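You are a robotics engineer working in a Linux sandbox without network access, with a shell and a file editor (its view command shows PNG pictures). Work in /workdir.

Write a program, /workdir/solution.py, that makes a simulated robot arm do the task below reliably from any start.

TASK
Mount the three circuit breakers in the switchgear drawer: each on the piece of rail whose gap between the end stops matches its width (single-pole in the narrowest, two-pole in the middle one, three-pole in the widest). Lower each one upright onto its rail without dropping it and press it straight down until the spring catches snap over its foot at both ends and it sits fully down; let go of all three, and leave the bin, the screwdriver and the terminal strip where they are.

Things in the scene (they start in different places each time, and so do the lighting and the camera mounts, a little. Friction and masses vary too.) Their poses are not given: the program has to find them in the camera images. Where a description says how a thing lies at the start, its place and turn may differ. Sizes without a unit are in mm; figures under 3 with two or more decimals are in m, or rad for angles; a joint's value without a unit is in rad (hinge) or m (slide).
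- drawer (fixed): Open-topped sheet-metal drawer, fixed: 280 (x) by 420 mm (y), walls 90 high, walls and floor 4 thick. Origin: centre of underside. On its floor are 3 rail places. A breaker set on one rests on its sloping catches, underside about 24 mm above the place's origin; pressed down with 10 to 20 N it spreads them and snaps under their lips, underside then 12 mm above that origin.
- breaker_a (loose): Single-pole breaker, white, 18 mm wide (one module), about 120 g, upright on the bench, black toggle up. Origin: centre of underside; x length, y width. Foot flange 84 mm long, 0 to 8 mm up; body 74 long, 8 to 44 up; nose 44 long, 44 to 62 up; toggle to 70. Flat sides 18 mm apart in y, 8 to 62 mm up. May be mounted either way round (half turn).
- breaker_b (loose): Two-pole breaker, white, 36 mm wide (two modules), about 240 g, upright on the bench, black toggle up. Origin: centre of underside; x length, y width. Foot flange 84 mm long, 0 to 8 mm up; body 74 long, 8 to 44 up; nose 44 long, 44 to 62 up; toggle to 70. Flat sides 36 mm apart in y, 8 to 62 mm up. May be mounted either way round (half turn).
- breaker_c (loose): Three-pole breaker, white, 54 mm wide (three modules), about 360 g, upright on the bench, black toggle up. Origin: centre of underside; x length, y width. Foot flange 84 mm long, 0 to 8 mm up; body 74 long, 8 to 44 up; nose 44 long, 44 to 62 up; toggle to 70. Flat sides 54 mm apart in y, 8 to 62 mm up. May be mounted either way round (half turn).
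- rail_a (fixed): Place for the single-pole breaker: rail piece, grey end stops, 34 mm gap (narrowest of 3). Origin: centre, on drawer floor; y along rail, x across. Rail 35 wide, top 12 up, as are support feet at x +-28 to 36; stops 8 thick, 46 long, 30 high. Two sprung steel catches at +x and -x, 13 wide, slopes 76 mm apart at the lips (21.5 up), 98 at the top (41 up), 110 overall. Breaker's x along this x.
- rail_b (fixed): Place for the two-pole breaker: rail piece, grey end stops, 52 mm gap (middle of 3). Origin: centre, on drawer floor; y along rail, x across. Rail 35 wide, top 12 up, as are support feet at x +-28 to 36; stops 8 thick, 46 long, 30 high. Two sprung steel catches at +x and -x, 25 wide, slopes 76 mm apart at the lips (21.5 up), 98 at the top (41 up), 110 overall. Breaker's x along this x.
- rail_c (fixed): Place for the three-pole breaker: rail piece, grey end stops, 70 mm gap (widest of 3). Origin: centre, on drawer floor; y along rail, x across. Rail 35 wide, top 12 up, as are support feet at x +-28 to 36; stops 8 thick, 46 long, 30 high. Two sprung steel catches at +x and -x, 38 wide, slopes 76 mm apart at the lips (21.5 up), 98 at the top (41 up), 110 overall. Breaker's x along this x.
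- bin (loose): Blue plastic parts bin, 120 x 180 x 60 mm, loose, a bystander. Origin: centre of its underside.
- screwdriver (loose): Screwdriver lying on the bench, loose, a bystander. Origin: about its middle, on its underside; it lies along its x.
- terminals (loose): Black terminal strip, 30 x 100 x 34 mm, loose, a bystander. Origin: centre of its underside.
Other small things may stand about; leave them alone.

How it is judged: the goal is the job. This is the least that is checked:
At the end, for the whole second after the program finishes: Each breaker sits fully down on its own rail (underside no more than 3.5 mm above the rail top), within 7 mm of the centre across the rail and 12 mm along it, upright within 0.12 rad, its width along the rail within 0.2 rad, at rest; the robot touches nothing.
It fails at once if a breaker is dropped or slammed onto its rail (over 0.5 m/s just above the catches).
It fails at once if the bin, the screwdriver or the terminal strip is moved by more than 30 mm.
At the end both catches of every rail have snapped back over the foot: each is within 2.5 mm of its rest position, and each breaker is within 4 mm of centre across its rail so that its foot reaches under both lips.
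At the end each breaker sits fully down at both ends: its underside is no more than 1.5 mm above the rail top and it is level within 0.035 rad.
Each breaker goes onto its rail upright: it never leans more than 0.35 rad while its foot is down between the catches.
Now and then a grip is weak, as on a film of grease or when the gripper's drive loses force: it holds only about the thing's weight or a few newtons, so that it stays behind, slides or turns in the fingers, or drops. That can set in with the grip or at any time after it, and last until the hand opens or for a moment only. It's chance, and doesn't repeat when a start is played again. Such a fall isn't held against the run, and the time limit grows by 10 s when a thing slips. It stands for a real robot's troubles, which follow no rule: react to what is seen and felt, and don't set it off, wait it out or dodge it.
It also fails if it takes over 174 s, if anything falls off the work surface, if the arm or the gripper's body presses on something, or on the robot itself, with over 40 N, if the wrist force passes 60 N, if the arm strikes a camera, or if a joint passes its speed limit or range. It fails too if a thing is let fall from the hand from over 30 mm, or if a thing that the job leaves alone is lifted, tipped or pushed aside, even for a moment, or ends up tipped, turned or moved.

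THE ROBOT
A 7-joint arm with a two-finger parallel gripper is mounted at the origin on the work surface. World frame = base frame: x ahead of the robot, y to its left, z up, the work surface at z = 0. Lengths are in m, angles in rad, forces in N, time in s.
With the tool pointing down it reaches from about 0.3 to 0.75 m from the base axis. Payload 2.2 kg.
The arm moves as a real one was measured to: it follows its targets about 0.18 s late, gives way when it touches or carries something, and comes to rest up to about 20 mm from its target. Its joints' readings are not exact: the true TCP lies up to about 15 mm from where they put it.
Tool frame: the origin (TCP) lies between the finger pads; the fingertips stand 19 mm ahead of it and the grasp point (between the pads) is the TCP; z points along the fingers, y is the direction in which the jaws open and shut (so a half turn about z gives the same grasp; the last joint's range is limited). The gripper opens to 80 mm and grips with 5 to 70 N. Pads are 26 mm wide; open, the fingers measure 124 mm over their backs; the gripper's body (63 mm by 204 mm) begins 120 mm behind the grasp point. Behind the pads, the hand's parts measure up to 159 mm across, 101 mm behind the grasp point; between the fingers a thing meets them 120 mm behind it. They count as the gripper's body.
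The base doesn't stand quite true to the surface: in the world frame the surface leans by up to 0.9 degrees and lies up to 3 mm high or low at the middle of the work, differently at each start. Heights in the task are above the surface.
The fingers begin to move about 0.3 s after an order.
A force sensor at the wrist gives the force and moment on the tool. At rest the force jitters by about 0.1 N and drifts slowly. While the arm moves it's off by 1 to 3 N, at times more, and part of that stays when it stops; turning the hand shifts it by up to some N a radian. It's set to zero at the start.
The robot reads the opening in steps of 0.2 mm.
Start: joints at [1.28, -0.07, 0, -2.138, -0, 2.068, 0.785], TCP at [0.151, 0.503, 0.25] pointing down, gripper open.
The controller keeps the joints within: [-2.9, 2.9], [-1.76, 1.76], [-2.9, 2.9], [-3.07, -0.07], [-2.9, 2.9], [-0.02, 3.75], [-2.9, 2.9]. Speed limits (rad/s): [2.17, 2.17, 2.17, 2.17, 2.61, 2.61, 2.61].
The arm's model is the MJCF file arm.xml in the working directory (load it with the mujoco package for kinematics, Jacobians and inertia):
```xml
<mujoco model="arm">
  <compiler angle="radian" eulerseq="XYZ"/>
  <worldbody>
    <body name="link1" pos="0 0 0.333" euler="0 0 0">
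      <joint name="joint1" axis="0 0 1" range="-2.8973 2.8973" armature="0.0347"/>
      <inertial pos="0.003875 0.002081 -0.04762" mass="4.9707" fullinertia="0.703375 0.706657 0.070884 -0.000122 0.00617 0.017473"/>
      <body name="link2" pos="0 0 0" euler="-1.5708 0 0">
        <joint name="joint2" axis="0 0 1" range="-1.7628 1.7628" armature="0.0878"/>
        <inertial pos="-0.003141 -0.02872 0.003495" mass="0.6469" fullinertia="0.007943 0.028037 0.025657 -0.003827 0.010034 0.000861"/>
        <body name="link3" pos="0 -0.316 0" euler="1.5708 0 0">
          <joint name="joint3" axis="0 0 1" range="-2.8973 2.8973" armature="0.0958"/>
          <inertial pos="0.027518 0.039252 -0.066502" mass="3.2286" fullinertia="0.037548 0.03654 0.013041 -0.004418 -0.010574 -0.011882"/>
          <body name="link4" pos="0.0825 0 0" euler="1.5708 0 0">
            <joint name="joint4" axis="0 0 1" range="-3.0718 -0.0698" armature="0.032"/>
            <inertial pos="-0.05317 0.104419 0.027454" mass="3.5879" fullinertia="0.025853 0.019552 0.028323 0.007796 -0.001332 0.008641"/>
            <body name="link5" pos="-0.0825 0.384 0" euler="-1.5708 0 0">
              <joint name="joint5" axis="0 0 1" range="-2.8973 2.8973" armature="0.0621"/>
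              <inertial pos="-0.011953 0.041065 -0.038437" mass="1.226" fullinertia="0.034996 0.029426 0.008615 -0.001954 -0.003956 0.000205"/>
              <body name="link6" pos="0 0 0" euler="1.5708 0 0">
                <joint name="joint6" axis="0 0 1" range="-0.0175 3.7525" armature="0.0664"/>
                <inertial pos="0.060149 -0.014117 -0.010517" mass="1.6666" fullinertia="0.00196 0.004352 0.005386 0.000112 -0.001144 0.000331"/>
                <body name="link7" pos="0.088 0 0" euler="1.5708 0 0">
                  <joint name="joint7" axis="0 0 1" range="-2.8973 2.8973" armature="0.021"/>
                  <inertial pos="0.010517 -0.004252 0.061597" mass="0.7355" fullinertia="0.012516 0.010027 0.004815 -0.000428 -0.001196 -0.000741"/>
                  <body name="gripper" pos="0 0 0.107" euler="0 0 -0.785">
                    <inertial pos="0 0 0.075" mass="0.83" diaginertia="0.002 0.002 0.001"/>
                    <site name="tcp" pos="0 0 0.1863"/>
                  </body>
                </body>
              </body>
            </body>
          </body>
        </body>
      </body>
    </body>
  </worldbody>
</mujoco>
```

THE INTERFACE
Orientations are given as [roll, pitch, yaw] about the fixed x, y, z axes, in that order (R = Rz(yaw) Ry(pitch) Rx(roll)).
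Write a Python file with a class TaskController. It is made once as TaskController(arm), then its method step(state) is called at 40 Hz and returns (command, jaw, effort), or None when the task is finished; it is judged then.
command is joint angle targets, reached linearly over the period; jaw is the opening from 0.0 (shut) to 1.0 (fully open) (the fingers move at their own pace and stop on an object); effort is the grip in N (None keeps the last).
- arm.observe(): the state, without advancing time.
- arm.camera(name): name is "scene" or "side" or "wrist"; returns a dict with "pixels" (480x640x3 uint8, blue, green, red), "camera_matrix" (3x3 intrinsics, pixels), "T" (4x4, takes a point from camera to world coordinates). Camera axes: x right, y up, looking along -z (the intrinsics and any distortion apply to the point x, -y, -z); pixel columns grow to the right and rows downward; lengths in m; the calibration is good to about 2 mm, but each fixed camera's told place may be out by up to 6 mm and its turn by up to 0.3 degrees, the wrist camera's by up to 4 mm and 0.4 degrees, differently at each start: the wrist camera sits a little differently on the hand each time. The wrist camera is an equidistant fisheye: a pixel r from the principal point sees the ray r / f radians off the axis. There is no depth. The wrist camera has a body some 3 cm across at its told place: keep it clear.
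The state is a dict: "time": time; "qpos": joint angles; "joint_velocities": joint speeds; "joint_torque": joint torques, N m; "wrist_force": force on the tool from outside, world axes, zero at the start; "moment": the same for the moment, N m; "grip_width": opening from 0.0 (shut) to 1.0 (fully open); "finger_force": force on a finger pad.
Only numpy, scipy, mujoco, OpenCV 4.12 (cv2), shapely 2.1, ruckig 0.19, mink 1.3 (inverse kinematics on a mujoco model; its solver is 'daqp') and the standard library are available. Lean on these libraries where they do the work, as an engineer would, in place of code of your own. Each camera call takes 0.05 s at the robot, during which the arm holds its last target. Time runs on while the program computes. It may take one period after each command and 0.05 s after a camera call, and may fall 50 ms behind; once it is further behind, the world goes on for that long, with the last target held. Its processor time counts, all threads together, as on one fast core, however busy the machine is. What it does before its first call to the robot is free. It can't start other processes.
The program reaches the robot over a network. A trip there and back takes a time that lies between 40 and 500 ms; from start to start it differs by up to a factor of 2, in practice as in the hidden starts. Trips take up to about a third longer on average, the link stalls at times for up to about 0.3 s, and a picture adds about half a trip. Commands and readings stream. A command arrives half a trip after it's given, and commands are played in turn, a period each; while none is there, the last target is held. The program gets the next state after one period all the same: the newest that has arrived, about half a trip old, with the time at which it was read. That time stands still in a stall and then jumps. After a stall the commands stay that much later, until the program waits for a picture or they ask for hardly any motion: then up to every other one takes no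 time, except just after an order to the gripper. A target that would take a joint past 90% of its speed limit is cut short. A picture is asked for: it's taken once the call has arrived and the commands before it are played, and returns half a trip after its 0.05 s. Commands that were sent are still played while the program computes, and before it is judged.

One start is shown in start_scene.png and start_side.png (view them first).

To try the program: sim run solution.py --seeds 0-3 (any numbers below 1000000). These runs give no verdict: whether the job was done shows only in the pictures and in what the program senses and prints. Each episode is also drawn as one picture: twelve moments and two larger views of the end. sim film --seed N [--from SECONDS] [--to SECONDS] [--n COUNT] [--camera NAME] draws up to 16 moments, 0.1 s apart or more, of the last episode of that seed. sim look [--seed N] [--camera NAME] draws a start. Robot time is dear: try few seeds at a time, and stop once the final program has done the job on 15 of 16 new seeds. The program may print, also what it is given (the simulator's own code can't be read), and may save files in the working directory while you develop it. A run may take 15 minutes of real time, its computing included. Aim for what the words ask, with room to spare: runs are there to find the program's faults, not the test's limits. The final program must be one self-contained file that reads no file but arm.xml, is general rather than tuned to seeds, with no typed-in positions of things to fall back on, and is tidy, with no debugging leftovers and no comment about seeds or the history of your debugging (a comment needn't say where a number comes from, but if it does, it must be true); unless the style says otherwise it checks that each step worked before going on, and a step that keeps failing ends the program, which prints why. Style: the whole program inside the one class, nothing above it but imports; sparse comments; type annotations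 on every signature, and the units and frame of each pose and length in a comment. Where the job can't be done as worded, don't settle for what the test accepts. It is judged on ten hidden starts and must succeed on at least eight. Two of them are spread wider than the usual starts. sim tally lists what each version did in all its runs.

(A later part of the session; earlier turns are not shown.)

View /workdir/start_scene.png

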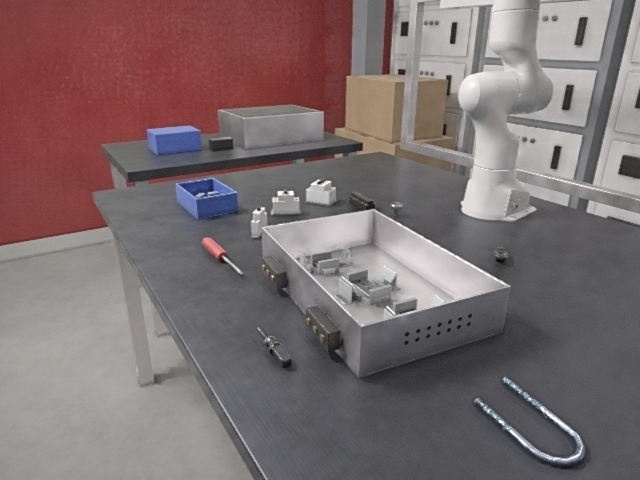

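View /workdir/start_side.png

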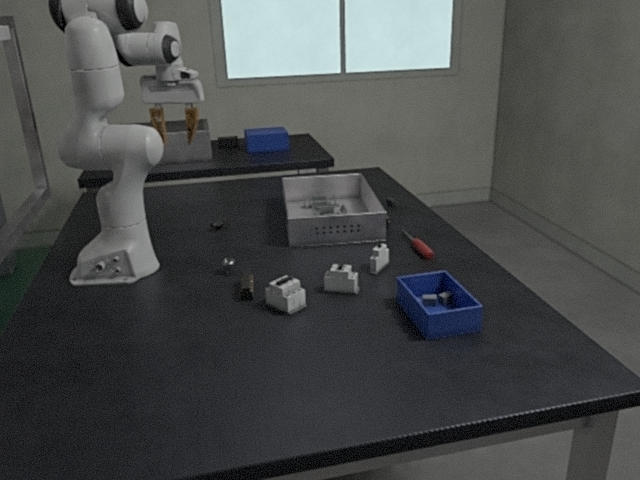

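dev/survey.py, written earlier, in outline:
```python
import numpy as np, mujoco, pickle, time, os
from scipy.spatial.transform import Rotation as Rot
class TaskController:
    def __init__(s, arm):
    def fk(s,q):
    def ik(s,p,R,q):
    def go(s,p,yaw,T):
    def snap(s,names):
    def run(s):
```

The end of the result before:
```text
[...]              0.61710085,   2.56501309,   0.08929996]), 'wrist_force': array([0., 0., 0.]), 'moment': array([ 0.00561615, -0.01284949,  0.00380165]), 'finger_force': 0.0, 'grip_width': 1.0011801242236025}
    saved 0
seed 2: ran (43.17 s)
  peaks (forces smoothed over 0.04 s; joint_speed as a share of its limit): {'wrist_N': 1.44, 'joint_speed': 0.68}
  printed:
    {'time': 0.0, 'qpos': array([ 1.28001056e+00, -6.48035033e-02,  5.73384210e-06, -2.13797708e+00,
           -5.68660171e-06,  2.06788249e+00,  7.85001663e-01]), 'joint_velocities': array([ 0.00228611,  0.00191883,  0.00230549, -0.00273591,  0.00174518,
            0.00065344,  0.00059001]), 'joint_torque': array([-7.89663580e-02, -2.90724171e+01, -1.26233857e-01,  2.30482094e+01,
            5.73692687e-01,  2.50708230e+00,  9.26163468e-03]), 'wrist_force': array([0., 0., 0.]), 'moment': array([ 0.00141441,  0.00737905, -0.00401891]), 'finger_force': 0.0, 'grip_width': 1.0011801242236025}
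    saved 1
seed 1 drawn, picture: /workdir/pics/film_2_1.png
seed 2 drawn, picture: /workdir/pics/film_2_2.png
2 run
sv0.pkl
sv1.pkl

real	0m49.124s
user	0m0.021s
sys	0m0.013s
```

```bash
cd /workdir; cat > dev/an.py <<'EOF'
import pickle,numpy as np,cv2,sys
sys.path.insert(0,'dev')
from survey import *
np.set_printoptions(precision=4,suppress=True,linewidth=170)
c=TaskController(None)
for k in (0,1):
    log,pics=pickle.load(open(f'data/sv{k}.pkl','rb'))
    W=[]
    for i,(n,cam,st,q) in enumerate(pics):
        if i<3: print(n,cam.keys(),cam['camera_matrix'],cam['T'],sep='\n')
        if n=='wrist':
            p,R=c.fk(st['qpos']); pt,Rt=c.fk(q); T=np.eye(4);T[:3,:3]=R;T[:3,3]=p
            X=np.linalg.inv(T)@cam['T']
            print(round(st['time'],2),p,(p-pt)*1e3,Rot.from_matrix(R@Rt.T).as_rotvec(),X[:3,3],Rot.from_matrix(X[:3,:3]).as_euler('xyz'),st['wrist_force'],st['grip_width'])
            print('    ',st['qpos']-q)
            W.append(cam['pixels'])
    cv2.imwrite(f'w{k}.png',np.vstack([np.hstack(W[1:4]),np.hstack(W[4:7]),np.hstack([W[7],W[8],W[11]])]))
EOF
python dev/an.py
```

View /workdir/w0.png

View /workdir/w1.png

```text
scene
dict_keys(['pixels', 'camera_matrix', 'T'])
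[[475.5574   0.     314.3862]
 [  0.     475.5574 238.5432]
 [  0.       0.       1.    ]]
[[-0.8491 -0.1859  0.4944  1.0889]
 [ 0.5279 -0.3288  0.783   0.839 ]
 [ 0.017   0.9259  0.3774  0.4304]
 [ 0.      0.      0.      1.    ]]
side
dict_keys(['pixels', 'camera_matrix', 'T'])
[[574.3992   0.     331.8103]
 [  0.     574.3992 234.2386]
 [  0.       0.       1.    ]]
[[ 0.9726  0.1193 -0.1995  0.242 ]
 [-0.2293  0.3526 -0.9072 -1.4976]
 [-0.0379  0.9281  0.3703  0.637 ]
 [ 0.      0.      0.      1.    ]]
wrist
dict_keys(['pixels', 'camera_matrix', 'T'])
[[383.1936   0.     314.9765]
 [  0.     383.1936 242.8747]
 [  0.       0.       1.    ]]
[[ 0.958   0.2793  0.0648  0.1656]
 [-0.2868  0.9332  0.2167  0.5659]
 [ 0.0001 -0.2261  0.9741  0.4142]
 [ 0.      0.      0.      1.    ]]
0.93 [0.1504 0.5026 0.2473] [ 0.0041 -0.0022  0.0015] [-0. -0. -0.] [ 0.0641 -0.0036 -0.1673] [2.9188 0.0001 1.5708] [-0.1254  0.1949  0.0481] 1.0011801242236025
     [-0. -0. -0.  0. -0. -0.  0.]
4.78 [0.503  0.1013 0.2893] [  3.0487   1.2927 -10.6663] [ 0.0021 -0.0017  0.0203] [ 0.0641 -0.0036 -0.1672] [2.9188 0.0001 1.5709] [-2.4913  0.3925 -0.3611] 1.0011801242236025
     [ 0.014   0.0138 -0.0129 -0.0129  0.      0.0289 -0.0192]
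7.82 [0.4985 0.1003 0.1952] [-1.506   0.3174 -4.7586] [-0.0028  0.0178  0.0197] [ 0.0641 -0.0036 -0.1673] [2.9188 0.0001 1.5708] [-2.3822 -0.0015  0.3644] 1.0011801242236025
     [ 0.014   0.0152 -0.0129  0.009   0.     -0.0118 -0.0187]
10.86 [0.4931 0.1984 0.1353] [-6.8619 -1.6276 -4.7113] [-0.0044  0.0103  0.0203] [ 0.0641 -0.0036 -0.1673] [2.9188 0.0001 1.5708] [-2.3953  0.0549  0.1092] 1.0011801242236025
     [ 0.006  -0.0036 -0.0039 -0.0161  0.      0.0013 -0.0182]
14.09 [0.5021 0.0007 0.1334] [ 2.1034  0.6892 -6.5816] [-0.0005  0.0207 -0.0206] [ 0.0641 -0.0036 -0.1672] [2.9188 0.0001 1.5708] [-2.592   0.0173  0.2921] 1.0011801242236025
     [ 0.0099  0.0306 -0.0084  0.0241  0.     -0.0143  0.0221]
18.13 [ 0.4999 -0.2465  0.2434] [-0.1357  3.4841 -6.6069] [-0.0041 -0.0081 -0.0188] [ 0.0641 -0.0036 -0.1673] [2.9188 0.0001 1.5709] [-2.6953  0.2724  0.0675] 1.0011801242236025
     [ 0.0139 -0.0066 -0.0084 -0.0278 -0.      0.0304  0.0243]
21.17 [ 0.4998 -0.2467  0.1449] [-0.1541  3.2993 -5.0832] [ 0.0058  0.0152 -0.0187] [ 0.0641 -0.0036 -0.1672] [2.9188 0.0001 1.5708] [-2.5811  0.1852  0.1323] 1.0011801242236025
     [ 0.0139  0.014  -0.0084  0.0086  0.     -0.0107  0.0243]
25.21 [ 0.4998 -0.2467  0.1449] [-0.1595  3.294  -5.0871] [ 0.0058  0.0152 -0.0189] [ 0.0641 -0.0036 -0.1672] [2.9188 0.0001 1.5708] [-0.2031 -0.1351  0.1419] 1.0011801242236025
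     [ 0.0139  0.014  -0.0084  0.0086  0.     -0.0107  0.0245]
29.75 [ 0.4995 -0.2474  0.1449] [-0.4735  2.6433 -5.0896] [0.0061 0.015  0.0211] [ 0.0641 -0.0036 -0.1673] [2.9188 0.0001 1.5708] [-3.0328  2.3482  0.0641] 1.0011801242236025
     [ 0.0126  0.014  -0.0084  0.0085  0.     -0.0107 -0.0168]
32.03 [ 0.4995 -0.2474  0.1449] [-0.4696  2.648  -5.0855] [0.0061 0.015  0.0211] [ 0.0641 -0.0036 -0.1673] [2.9188 0.0001 1.5708] [-3.3277  2.3702  0.0208] 0.6007080745341615
     [ 0.0126  0.014  -0.0084  0.0086  0.     -0.0107 -0.0168]
33.62 [ 0.4995 -0.2474  0.1449] [-0.4723  2.6465 -5.0918] [0.0061 0.015  0.0211] [ 0.0641 -0.0036 -0.1673] [2.9188 0.0001 1.5708] [-3.2806  2.3708  0.1315] 0.2991180124223603
     [ 0.0126  0.014  -0.0084  0.0085  0.     -0.0107 -0.0168]
35.23 [ 0.4995 -0.2473  0.1449] [-0.4627  2.6542 -5.0861] [0.0061 0.015  0.0211] [ 0.0641 -0.0036 -0.1673] [2.9188 0.0001 1.5708] [-3.3241  2.297   0.0564] 0.004944099378881988
     [ 0.0126  0.014  -0.0084  0.0086  0.     -0.0107 -0.0168]
scene
dict_keys(['pixels', 'camera_matrix', 'T'])
[[475.5574   0.     314.3862]
 [  0.     475.5574 238.5432]
 [  0.       0.       1.    ]]
[[-0.8542 -0.224   0.4693  1.0988]
 [ 0.5195 -0.3305  0.7879  0.8613]
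 [-0.0214  0.9168  0.3987  0.472 ]
 [ 0.      0.      0.      1.    ]]
side
dict_keys(['pixels', 'camera_matrix', 'T'])
[[574.3992   0.     331.8103]
 [  0.     574.3992 234.2386]
 [  0.       0.       1.    ]]
[[ 0.9741  0.072  -0.2144  0.2287]
 [-0.2258  0.3627 -0.9041 -1.5009]
 [ 0.0127  0.9291  0.3696  0.6368]
 [ 0.      0.      0.      1.    ]]
wrist
dict_keys(['pixels', 'camera_matrix', 'T'])
[[383.1936   0.     314.9765]
 [  0.     383.1936 242.8747]
 [  0.       0.       1.    ]]
[[ 0.958   0.2793  0.0648  0.1656]
 [-0.2868  0.9332  0.2167  0.5659]
 [ 0.0001 -0.2261  0.9741  0.4142]
 [ 0.      0.      0.      1.    ]]
1.52 [0.1504 0.5026 0.2473] [ 0.0139 -0.0064 -0.0007] [-0.  0. -0.] [ 0.0641 -0.0036 -0.1673] [2.9188 0.0001 1.5708] [ 0.1024  0.0607 -0.0228] 1.0011801242236025
     [-0. -0. -0. -0.  0. -0. -0.]
5.58 [0.503  0.1013 0.2893] [  3.048    1.2891 -10.671 ] [ 0.0021 -0.0017  0.0203] [ 0.0641 -0.0036 -0.1673] [2.9188 0.0001 1.5708] [-0.6689 -0.2164  0.3828] 1.0011801242236025
     [ 0.014   0.0138 -0.0129 -0.0129  0.      0.0289 -0.0192]
9.28 [0.4985 0.1003 0.1952] [-1.5074  0.3292 -4.7571] [-0.0028  0.0178  0.0198] [ 0.0641 -0.0036 -0.1673] [2.9188 0.0001 1.5709] [-0.5525 -0.5713  0.0148] 1.0011801242236025
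     [ 0.014   0.0152 -0.0129  0.009   0.     -0.0118 -0.0187]
12.97 [0.4931 0.1984 0.1353] [-6.8563 -1.6284 -4.7035] [-0.0044  0.0103  0.0203] [ 0.0641 -0.0036 -0.1673] [2.9188 0.0001 1.5708] [-0.7063 -0.6724  0.1163] 1.0011801242236025
     [ 0.006  -0.0036 -0.0039 -0.0161  0.      0.0013 -0.0182]
16.86 [0.5021 0.0007 0.1334] [ 2.0937  0.6842 -6.5918] [-0.0005  0.0208 -0.0206] [ 0.0641 -0.0036 -0.1673] [2.9188 0.0001 1.5708] [-1.0234 -0.4575 -0.0082] 1.0011801242236025
     [ 0.0099  0.0306 -0.0084  0.0241  0.     -0.0143  0.0221]
21.54 [ 0.4999 -0.2465  0.2434] [-0.1361  3.4791 -6.6016] [-0.0041 -0.0081 -0.0188] [ 0.0641 -0.0036 -0.1673] [2.9188 0.0001 1.5708] [-0.6323 -0.2552 -0.1458] 1.0011801242236025
     [ 0.0139 -0.0066 -0.0084 -0.0278 -0.      0.0304  0.0243]
25.25 [ 0.4998 -0.2467  0.1449] [-0.1541  3.2988 -5.0839] [ 0.0058  0.0152 -0.0187] [ 0.0641 -0.0036 -0.1673] [2.9188 0.0001 1.5708] [-0.8564 -0.602   0.0618] 1.0011801242236025
     [ 0.0139  0.014  -0.0084  0.0086  0.     -0.0107  0.0243]
29.94 [ 0.4998 -0.2467  0.1449] [-0.1616  3.2906 -5.0913] [ 0.0058  0.0152 -0.0189] [ 0.0641 -0.0036 -0.1673] [2.9188 0.0001 1.5708] [-0.0517 -0.1669  0.1882] 1.0011801242236025
     [ 0.0139  0.014  -0.0084  0.0085  0.     -0.0107  0.0245]
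35.13 [ 0.4995 -0.2474  0.1449] [-0.4718  2.6476 -5.087 ] [0.0061 0.015  0.0212] [ 0.0641 -0.0036 -0.1673] [2.9188 0.0001 1.5709] [-1.4164 -0.0001 -0.0806] 1.0011801242236025
     [ 0.0126  0.014  -0.0084  0.0085  0.     -0.0107 -0.0169]
38.08 [ 0.4995 -0.2474  0.1449] [-0.4698  2.6478 -5.0824] [0.0061 0.015  0.0212] [ 0.0641 -0.0036 -0.1673] [2.9188 0.0001 1.5709] [-1.2497  0.0262 -0.059 ] 0.6007080745341615
     [ 0.0126  0.014  -0.0084  0.0085  0.     -0.0107 -0.0169]
39.89 [ 0.4995 -0.2474  0.1449] [-0.4649  2.649  -5.0816] [0.0061 0.015  0.0211] [ 0.0641 -0.0036 -0.1673] [2.9188 0.0001 1.5708] [-1.1965  0.021  -0.1879] 0.2991180124223603
     [ 0.0126  0.014  -0.0084  0.0086  0.     -0.0107 -0.0168]
41.7 [ 0.4995 -0.2474  0.1449] [-0.4715  2.6433 -5.0846] [0.0062 0.015  0.0211] [ 0.0641 -0.0036 -0.1673] [2.9188 0.0001 1.5708] [-1.3699  0.0803 -0.0784] 0.004944099378881988
     [ 0.0126  0.014  -0.0084  0.0086  0.     -0.0107 -0.0168]
```

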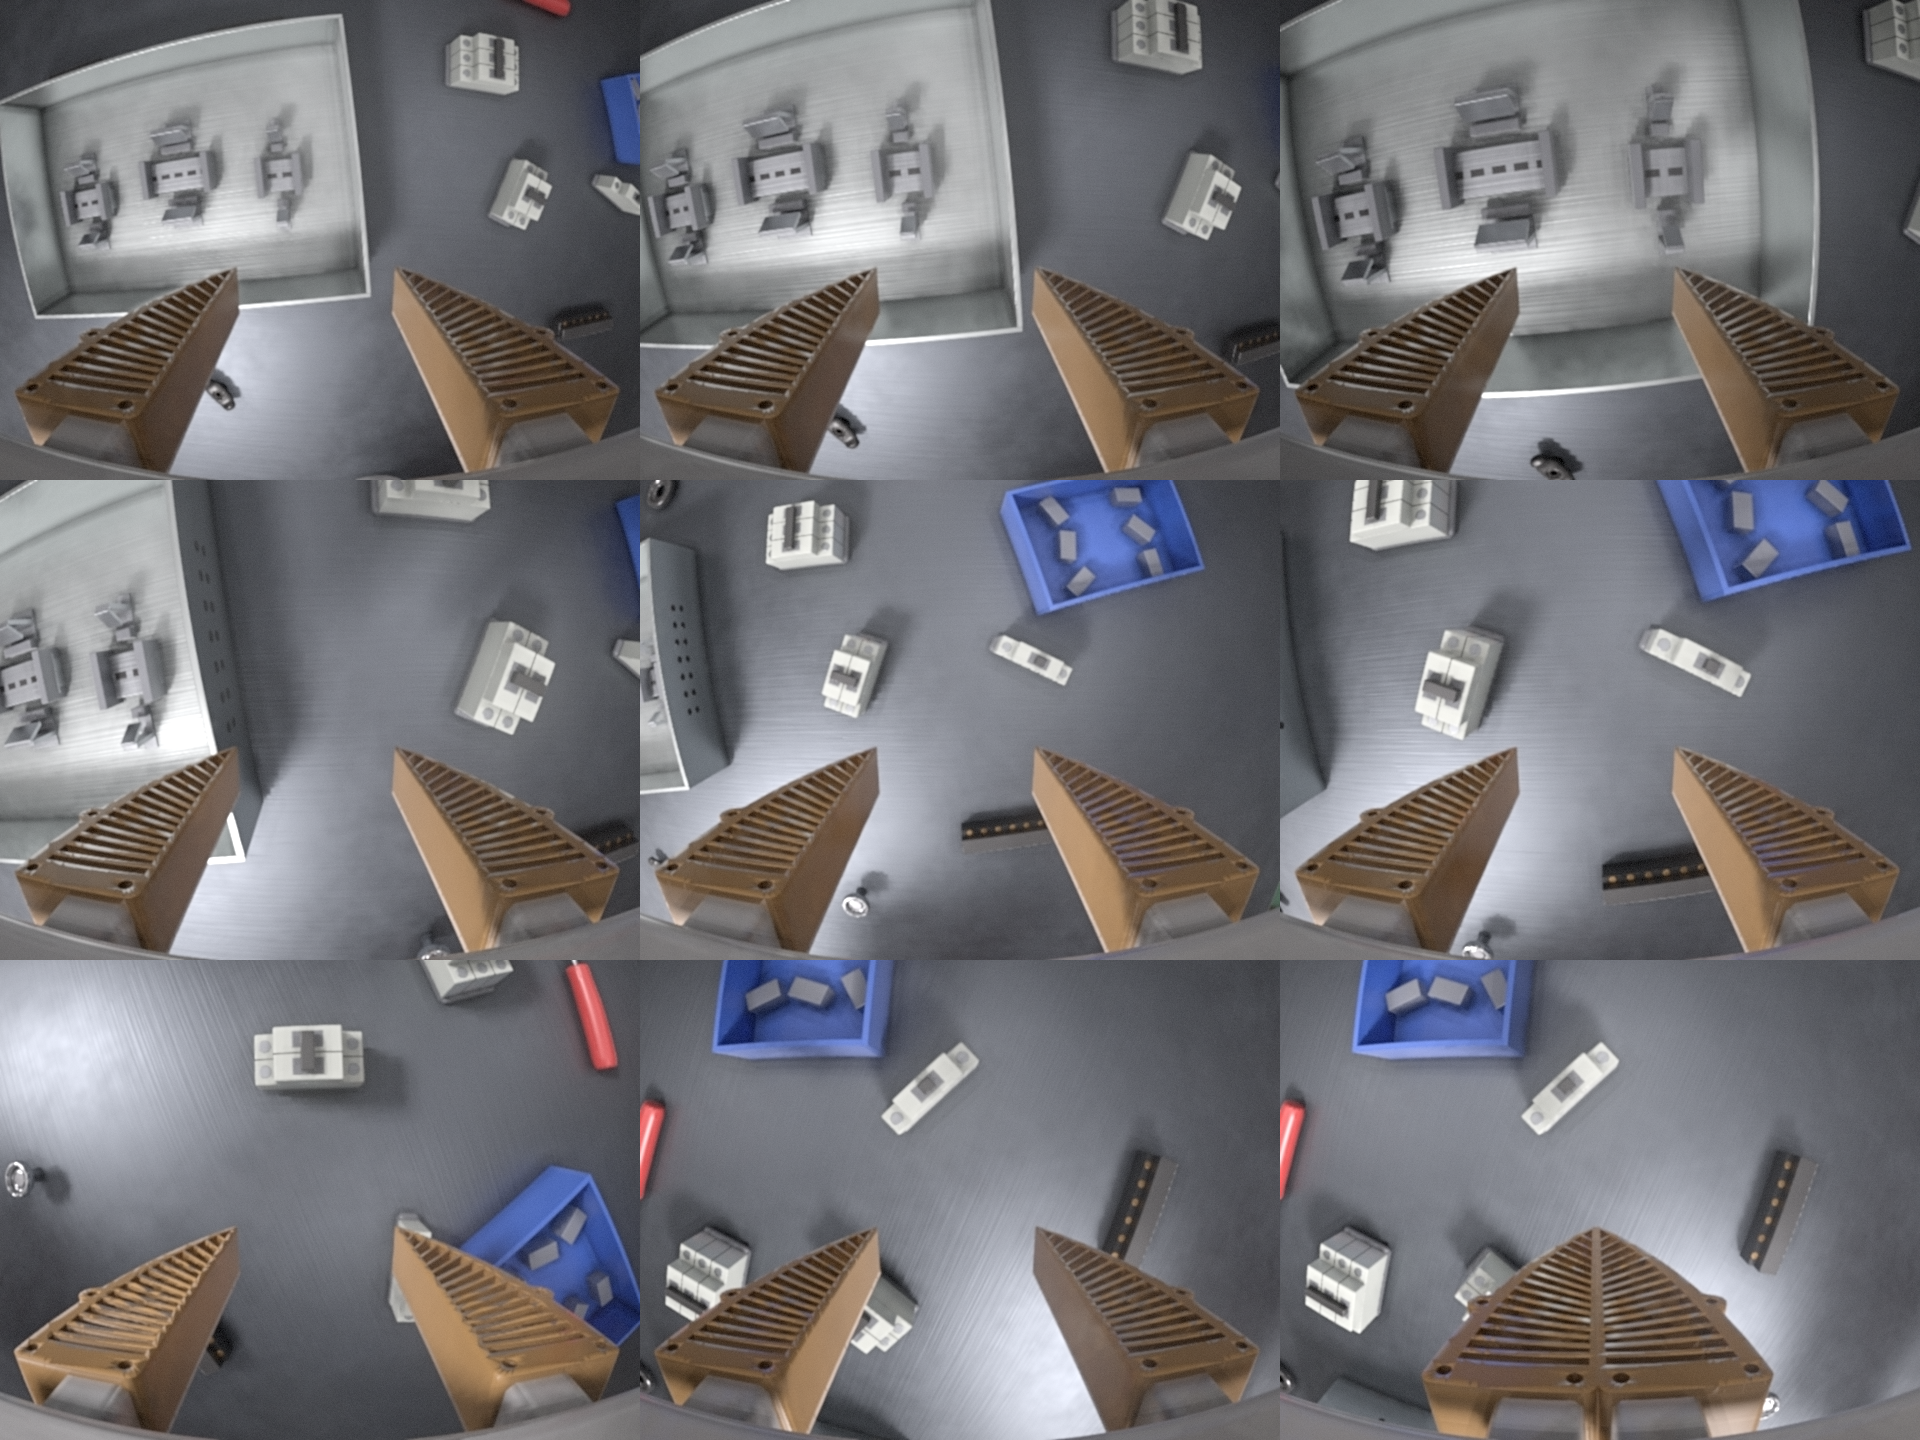

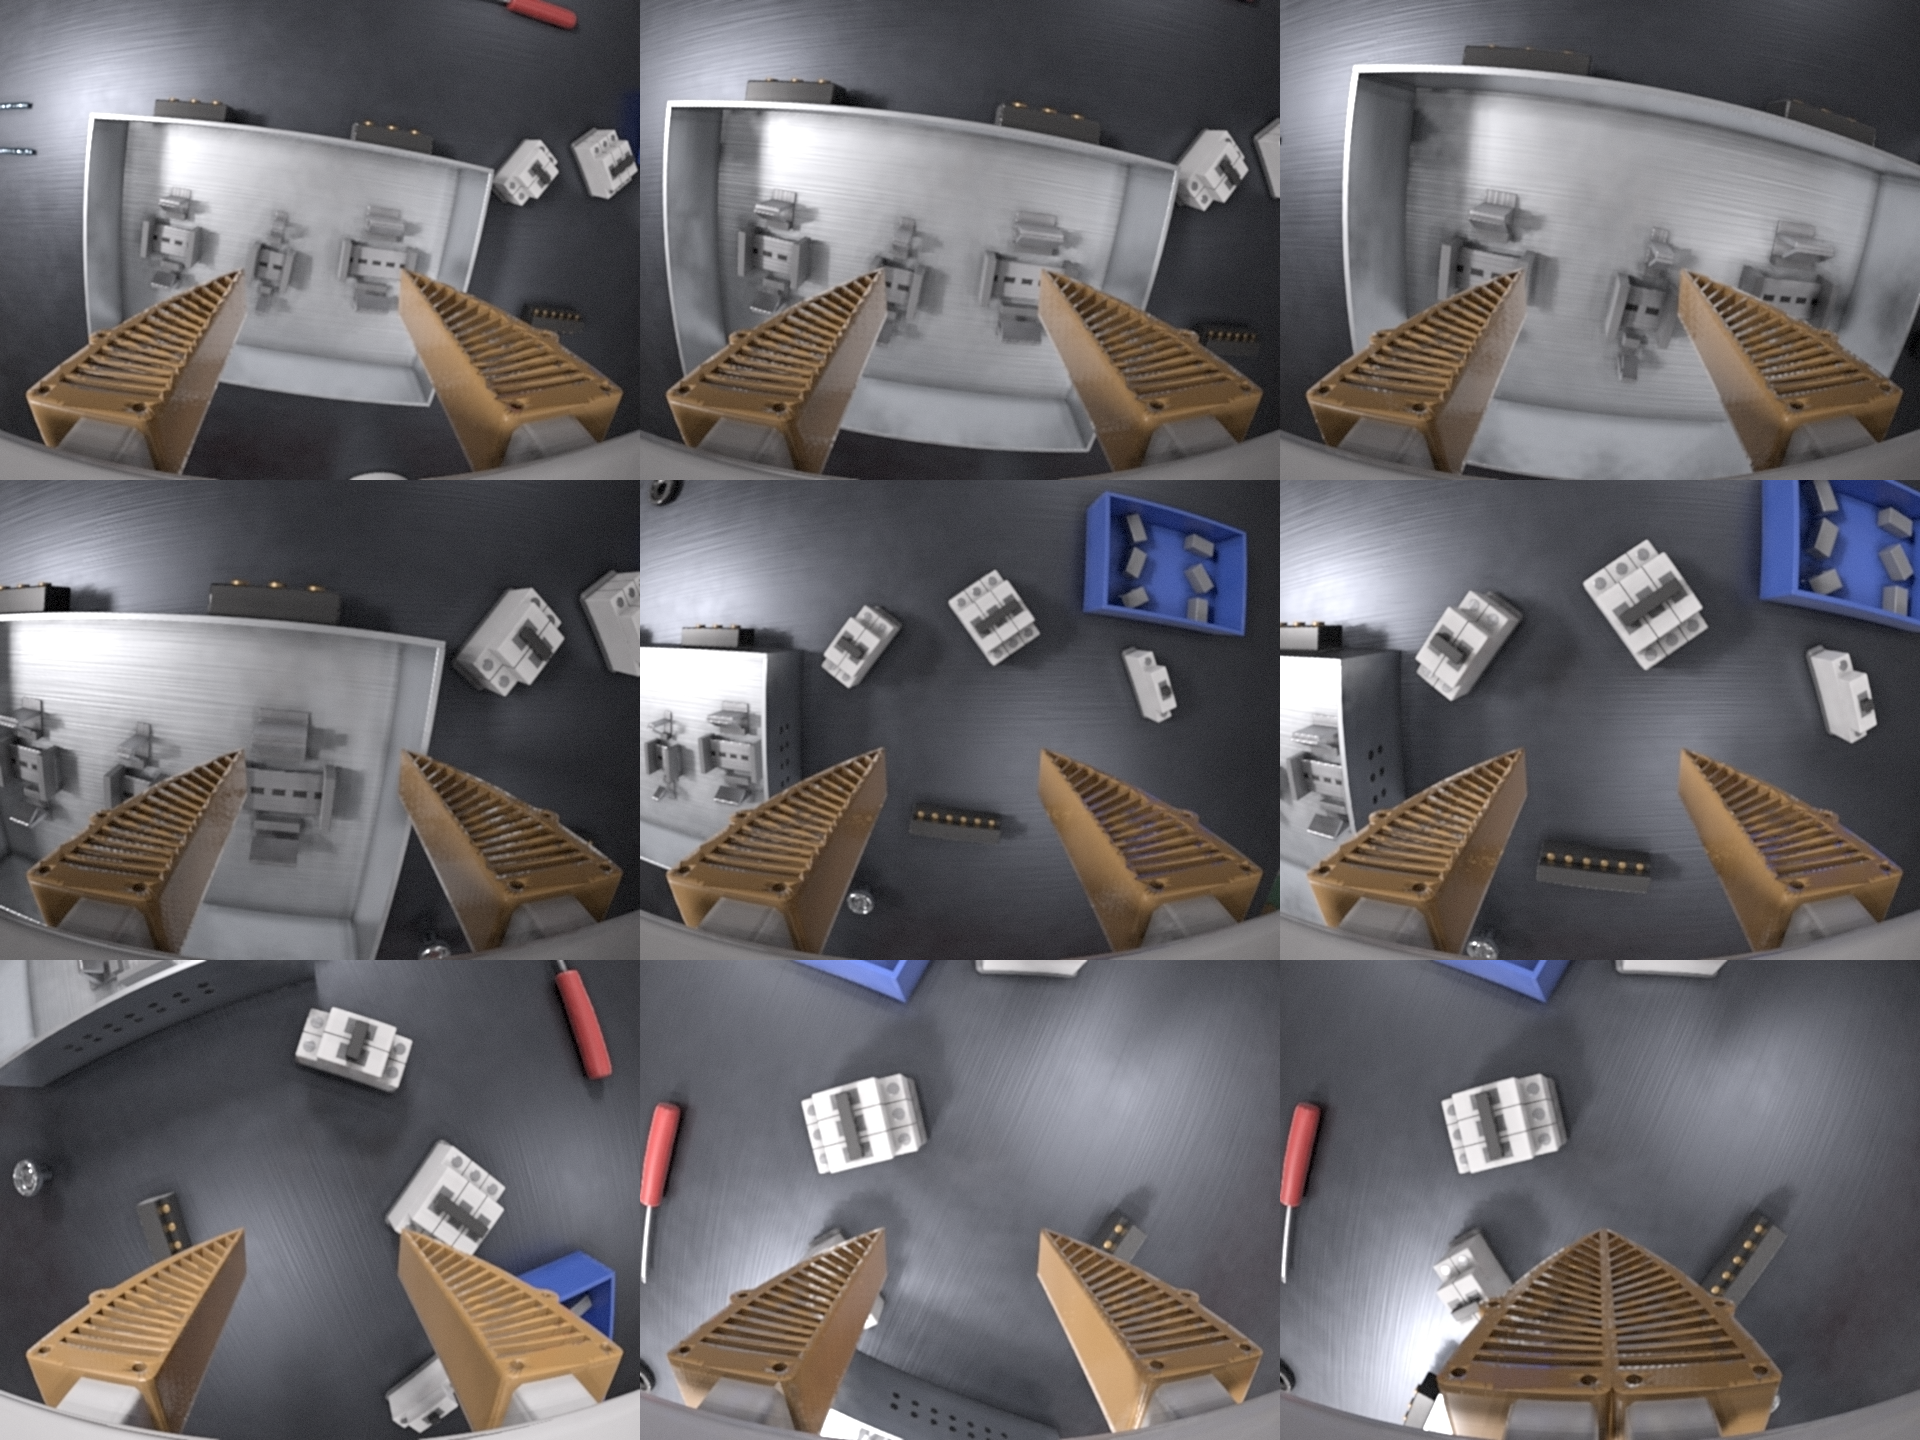

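```bash
cd /workdir; python -c "import matplotlib; print(matplotlib.__version__)"; cat > dev/id.py <<'EOF'
import pickle,numpy as np,cv2,sys
sys.path.insert(0,'dev')
from survey import *
np.set_printoptions(precision=3,suppress=True,linewidth=170)
c=TaskController(None)
log,pics=pickle.load(open(f'data/sv0.pkl','rb'))
for i in list(range(0,150,4)):
    st,q,j=log[i]
    c.d.qpos[:]=st['qpos'];c.d.qvel[:]=0;mujoco.mj_forward(c.m,c.d)
    print(i,round(st['time'],3),q-st['qpos'],st['joint_torque']-c.d.qfrc_bias,st['joint_velocities'][[0,1,6]],st['wrist_force'])
print()
for n,cam,st,q in pics[3::3]:
    c.d.qpos[:]=st['qpos'];c.d.qvel[:]=0;mujoco.mj_forward(c.m,c.d)
    J=np.zeros((6,7)); mujoco.mj_jacSite(c.m,c.d,J[:3],J[3:],0)
    r=-0.1863*c.d.site_xmat[0].reshape(3,3)[:,2]
    Jf=J.copy(); Jf[:3]+=np.cross(J[3:].T,r).T
    for JJ in (Jf,):
        K=np.diag([40,30,50,25,35,25,10])+JJ.T@np.diag([400,400,400,15,15,15])@JJ
        K2=np.diag([40,30,50,25,35,25,10])+JJ.T@np.diag([750,750,750,15,15,15])@JJ
        print(K@(q-st['qpos']),K2@(q-st['qpos']),st['joint_torque']-c.d.qfrc_bias)
EOF
python dev/id.py
cat > dev/rect.py <<'EOF'
import pickle,numpy as np,cv2,sys
def proj(cam,P):
    T=cam['T'];K=cam['camera_matrix'];p=(P-T[:3,3])@T[:3,:3]*[1,-1,-1]
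    r=np.hypot(p[...,0],p[...,1])+1e-9;th=np.arctan2(r,p[...,2])
    return p[...,:2]*(th/r*K[0,0])[...,None]+K[:2,2]
def rect(cam,c,z,hx,hy,res):
    xs=c[0]+np.arange(hx,-hx,-res);ys=c[1]+np.arange(hy,-hy,-res)
    X,Y=np.meshgrid(xs,ys,indexing='ij');uv=proj(cam,np.stack([X,Y,X*0+z],-1)).astype(np.float32)
    return cv2.remap(cam['pixels'],uv[...,0],uv[...,1],cv2.INTER_CUBIC)
if __name__=='__main__':
    log,pics=pickle.load(open(f'data/sv0.pkl','rb'))
    W=[p[1] for p in pics if p[0]=='wrist']
    a=cv2.resize(W[3]['pixels'][50:300,0:480],None,fx=4,fy=4,interpolation=cv2.INTER_CUBIC)
    b=np.hstack([cv2.resize(W[7]['pixels'][30:170,220:400],None,fx=5,fy=5,interpolation=cv2.INTER_CUBIC),cv2.resize(W[6]['pixels'][130:270,100:304],None,fx=5,fy=5,interpolation=cv2.INTER_CUBIC)])
    cv2.imwrite('m.png',np.vstack([a,b]))
EOF
python dev/rect.py
```

View /workdir/m.png

```text
0 0.0 [-0. -0. -0.  0. -0. -0.  0.] [-0.402 -0.755 -0.304  0.603  0.062  0.166  0.089] [-0.003 -0.001  0.001] [0. 0. 0.]
4 1.033 [-0.001 -0.    -0.     0.    -0.    -0.     0.   ] [-0.319 -0.766 -0.361  0.541 -0.005  0.147  0.001] [-0.001  0.001 -0.002] [-0.018 -0.057  0.044]
8 1.133 [-0.007 -0.001 -0.     0.     0.    -0.001  0.001] [-0.314 -0.84  -0.41   0.46   0.089  0.272  0.083] [-0.003 -0.003 -0.   ] [-0.066 -0.075  0.048]
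12 1.233 [-0.019 -0.002  0.     0.001 -0.    -0.002  0.004] [-0.48  -0.024 -0.342 -0.003  0.016 -0.04   0.064] [0.    0.006 0.   ] [-0.185  0.05   0.212]
16 1.333 [-0.041 -0.005  0.     0.002  0.    -0.005  0.007] [-0.721 -0.583 -0.527  0.379 -0.033  0.146  0.042] [-0.002  0.018 -0.001] [0.235 0.138 0.344]
20 1.433 [-0.071 -0.009  0.     0.003 -0.    -0.008  0.013] [-1.592 -0.796 -1.21   0.549 -0.042  0.086  0.144] [ 0.002  0.011 -0.001] [ 0.627  0.438 -0.446]
24 1.533 [-0.111 -0.013  0.002  0.004  0.    -0.012  0.02 ] [-2.681 -1.026 -2.039  0.554 -0.052  0.167  0.326] [-0.044  0.002  0.001] [-0.909  0.524  0.184]
28 1.633 [-0.152 -0.017  0.003  0.006  0.    -0.018  0.03 ] [-3.275 -1.23  -2.423  0.71  -0.064  0.074  0.39 ] [-0.15  -0.002  0.003] [-1.46   1.259 -0.844]
32 1.733 [-0.191 -0.021  0.003  0.008  0.    -0.025  0.04 ] [-3.342 -1.576 -2.583  1.048  0.065 -0.012  0.408] [-0.259  0.002  0.003] [-1.091  0.949 -0.66 ]
36 1.833 [-0.227 -0.027  0.004  0.011 -0.    -0.032  0.053] [-3.316 -2.072 -2.534  1.346 -0.013 -0.105  0.608] [-0.368  0.002  0.01 ] [-0.629  1.208  2.42 ]
40 1.933 [-0.259 -0.032  0.005  0.014  0.    -0.04   0.063] [-3.199 -2.717 -2.445  1.79  -0.067 -0.104  0.568] [-0.468 -0.     0.043] [ 1.151  1.492 -0.471]
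44 2.033 [-0.286 -0.038  0.006  0.016  0.    -0.049  0.072] [-3.102 -3.359 -2.302  2.258  0.    -0.212  0.414] [-0.556 -0.002  0.067] [-1.073  1.307 -0.18 ]
48 2.133 [-0.307 -0.044  0.007  0.018 -0.    -0.058  0.079] [-3.131 -3.645 -2.192  2.194  0.025 -0.451  0.644] [-0.642 -0.018  0.086] [-3.009  3.212 -0.834]
52 2.233 [-0.32  -0.047  0.008  0.019 -0.    -0.065  0.084] [-2.87  -3.679 -2.121  2.208 -0.086 -0.606  0.53 ] [-0.714 -0.038  0.1  ] [ 2.944  1.644 -1.506]
56 2.333 [-0.326 -0.049  0.009  0.018 -0.    -0.066  0.088] [-2.543 -3.513 -1.768  2.051 -0.085 -0.701  0.701] [-0.767 -0.057  0.111] [-0.565  0.23   0.93 ]
60 2.433 [-0.324 -0.049  0.01   0.017 -0.    -0.066  0.09 ] [-2.22  -3.38  -1.503  1.99  -0.048 -0.54   0.567] [-0.804 -0.064  0.122] [-1.868 -2.43   0.003]
64 2.533 [-0.313 -0.048  0.011  0.016 -0.    -0.064  0.09 ] [-2.035 -3.196 -1.29   1.979 -0.088 -0.71   0.565] [-0.815 -0.071  0.128] [-1.61   2.302  0.8  ]
68 2.633 [-0.296 -0.046  0.012  0.016 -0.    -0.062  0.089] [-1.656 -3.189 -0.895  1.978 -0.114 -0.503  0.592] [-0.811 -0.068  0.133] [0.083 0.131 1.36 ]
72 2.733 [-0.271 -0.044  0.012  0.015 -0.    -0.059  0.085] [-1.289 -2.896 -0.474  1.895 -0.107 -0.672  0.579] [-0.785 -0.068  0.134] [-1.183 -1.69   2.148]
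76 2.833 [-0.241 -0.04   0.013  0.014 -0.    -0.055  0.08 ] [-0.928 -2.992 -0.312  1.986  0.111 -0.596  0.596] [-0.734 -0.066  0.133] [-0.327 -1.089  1.05 ]
80 2.933 [-0.206 -0.037  0.013  0.014 -0.    -0.051  0.074] [-0.53  -2.74   0.094  1.966  0.095 -0.494  0.528] [-0.674 -0.065  0.128] [-2.436 -0.658  1.766]
84 3.033 [-0.169 -0.033  0.013  0.014 -0.    -0.047  0.067] [-0.419 -2.673  0.292  2.048  0.071 -0.634  0.465] [-0.591 -0.056  0.115] [-0.82  -1.756 -0.187]
88 3.133 [-0.131 -0.028  0.013  0.013 -0.    -0.043  0.059] [-0.134 -2.552  0.476  2.042  0.014 -0.549  0.448] [-0.502 -0.051  0.104] [-3.265 -0.904  1.172]
92 3.233 [-0.095 -0.024  0.013  0.013 -0.    -0.038  0.051] [-0.068 -2.455  0.566  2.221  0.087 -0.505  0.422] [-0.401 -0.045  0.092] [-1.055 -0.107 -1.726]
96 3.333 [-0.063 -0.02   0.013  0.013 -0.    -0.035  0.043] [-0.024 -2.44   0.817  2.14   0.144 -0.518  0.487] [-0.296 -0.037  0.079] [-3.071 -0.785 -1.282]
100 3.433 [-0.039 -0.017  0.013  0.013 -0.    -0.032  0.036] [-0.018 -2.352  0.701  2.095  0.052 -0.514  0.494] [-0.199 -0.027  0.061] [-1.757 -0.946  0.849]
104 3.533 [-0.023 -0.015  0.013  0.013 -0.    -0.03   0.03 ] [-0.273 -2.436  0.731  2.059  0.267 -0.475  0.426] [-0.113 -0.016  0.049] [-4.303 -0.477 -0.188]
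108 3.633 [-0.016 -0.014  0.013  0.013 -0.    -0.029  0.026] [-0.458 -2.349  0.461  2.118  0.216 -0.591  0.471] [-0.044 -0.003  0.037] [-1.997 -0.333 -0.757]
112 3.733 [-0.014 -0.014  0.013  0.013 -0.    -0.029  0.022] [-1.    -2.492  0.191  2.182 -0.001 -0.395  0.579] [ 0.002 -0.     0.029] [-2.504 -0.066 -0.152]
116 3.833 [-0.014 -0.014  0.013  0.013 -0.    -0.029  0.02 ] [-0.941 -2.405  0.212  2.166  0.101 -0.56   0.474] [0.002 0.    0.012] [-2.521  0.314 -0.307]
120 3.933 [-0.014 -0.014  0.013  0.013 -0.    -0.029  0.02 ] [-0.948 -2.402  0.185  2.069  0.088 -0.564  0.489] [-0.001  0.005  0.005] [-2.793  0.381 -0.32 ]
124 4.033 [-0.014 -0.014  0.013  0.013 -0.    -0.029  0.019] [-0.968 -2.462  0.16   2.102  0.108 -0.48   0.63 ] [-0.003  0.     0.003] [-2.469 -0.046 -0.163]
128 4.133 [-0.014 -0.014  0.013  0.013 -0.    -0.029  0.019] [-0.798 -2.38   0.206  2.228  0.161 -0.427  0.434] [ 0.    -0.001  0.002] [-2.491  0.2   -0.31 ]
132 4.233 [-0.014 -0.014  0.013  0.013 -0.    -0.029  0.019] [-0.953 -2.52   0.104  2.204  0.047 -0.506  0.397] [-0.002 -0.001 -0.001] [-2.502  0.047 -0.018]
136 4.333 [-0.014 -0.014  0.013  0.013 -0.    -0.029  0.019] [-0.947 -2.506  0.244  2.156  0.198 -0.534  0.448] [-0.     0.    -0.001] [-2.465  0.3   -0.181]
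140 4.433 [-0.014 -0.014  0.013  0.013 -0.    -0.029  0.019] [-0.997 -2.518  0.203  2.253  0.071 -0.549  0.543] [-0.003 -0.     0.002] [-2.487  0.213 -0.11 ]
144 5.575 [-0.014 -0.012  0.013  0.01  -0.    -0.025  0.019] [-0.949 -2.353  0.318  2.151  0.086 -0.497  0.501] [-0.001 -0.002 -0.002] [-2.674  0.124 -0.178]
148 5.675 [-0.014 -0.007  0.013 -0.    -0.    -0.009  0.019] [-1.082 -2.399  0.186  2.2    0.106 -0.416  0.542] [0.001 0.003 0.002] [-2.466  0.357 -0.133]

[-0.94  -2.727  0.274  2.119  0.089 -0.492  0.496] [-1.007 -4.778  0.209  3.717  0.081 -0.264  0.496] [-1.085 -2.543  0.211  2.099  0.093 -0.404  0.474]
[-0.959 -1.748  0.249  0.69   0.16   0.648  0.483] [-1.05  -2.642  0.158  1.255  0.153  0.72   0.483] [-1.048 -1.608  0.152  0.709  0.156  0.689  0.561]
[-0.78  -1.086 -0.346  1.982  0.207  0.512  0.487] [-0.988 -1.984 -0.553  3.218  0.201  0.841  0.487] [-0.97  -0.862 -0.517  2.041  0.258  0.539  0.48 ]
[-0.237 -2.56   0.577  0.052 -0.216  0.642 -0.53 ] [-0.369 -3.726  0.445  0.351 -0.219  0.62  -0.53 ] [-0.186 -2.309  0.536  0.016 -0.115  0.739 -0.494]
[-0.957 -0.997  0.02   2.088 -0.198 -0.514 -0.526] [-1.556 -2.163 -0.575  3.425 -0.253 -0.18  -0.526] [-0.861 -0.715  0.203  2.105 -0.166 -0.475 -0.428]
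[-0.981 -1.81   0.001  0.739 -0.196  0.628 -0.524] [-1.599 -2.813 -0.61   1.361 -0.222  0.729 -0.524] [-0.744 -1.655  0.177  0.793 -0.218  0.721 -0.43 ]
[-0.977 -1.811  0.006  0.74  -0.197  0.628 -0.528] [-1.593 -2.814 -0.604  1.363 -0.224  0.73  -0.528] [-0.777 -1.58   0.136  0.755 -0.166  0.683 -0.531]
[-1.362 -1.812 -0.428  0.74   0.199  0.627  0.486] [-1.836 -2.816 -0.898  1.363  0.179  0.729  0.486] [-1.2   -1.718 -0.109  0.821  0.238  0.562  0.453]
[-1.364 -1.811 -0.429  0.74   0.199  0.627  0.486] [-1.839 -2.814 -0.9    1.361  0.179  0.728  0.486] [-1.137 -1.658 -0.18   0.769  0.302  0.576  0.54 ]
Traceback (most recent call last):
  File "<string>", line 1, in <module>
    import matplotlib; print(matplotlib.__version__)
    ^^^^^^^^^^^^^^^^^
ModuleNotFoundError: No module named 'matplotlib'
```

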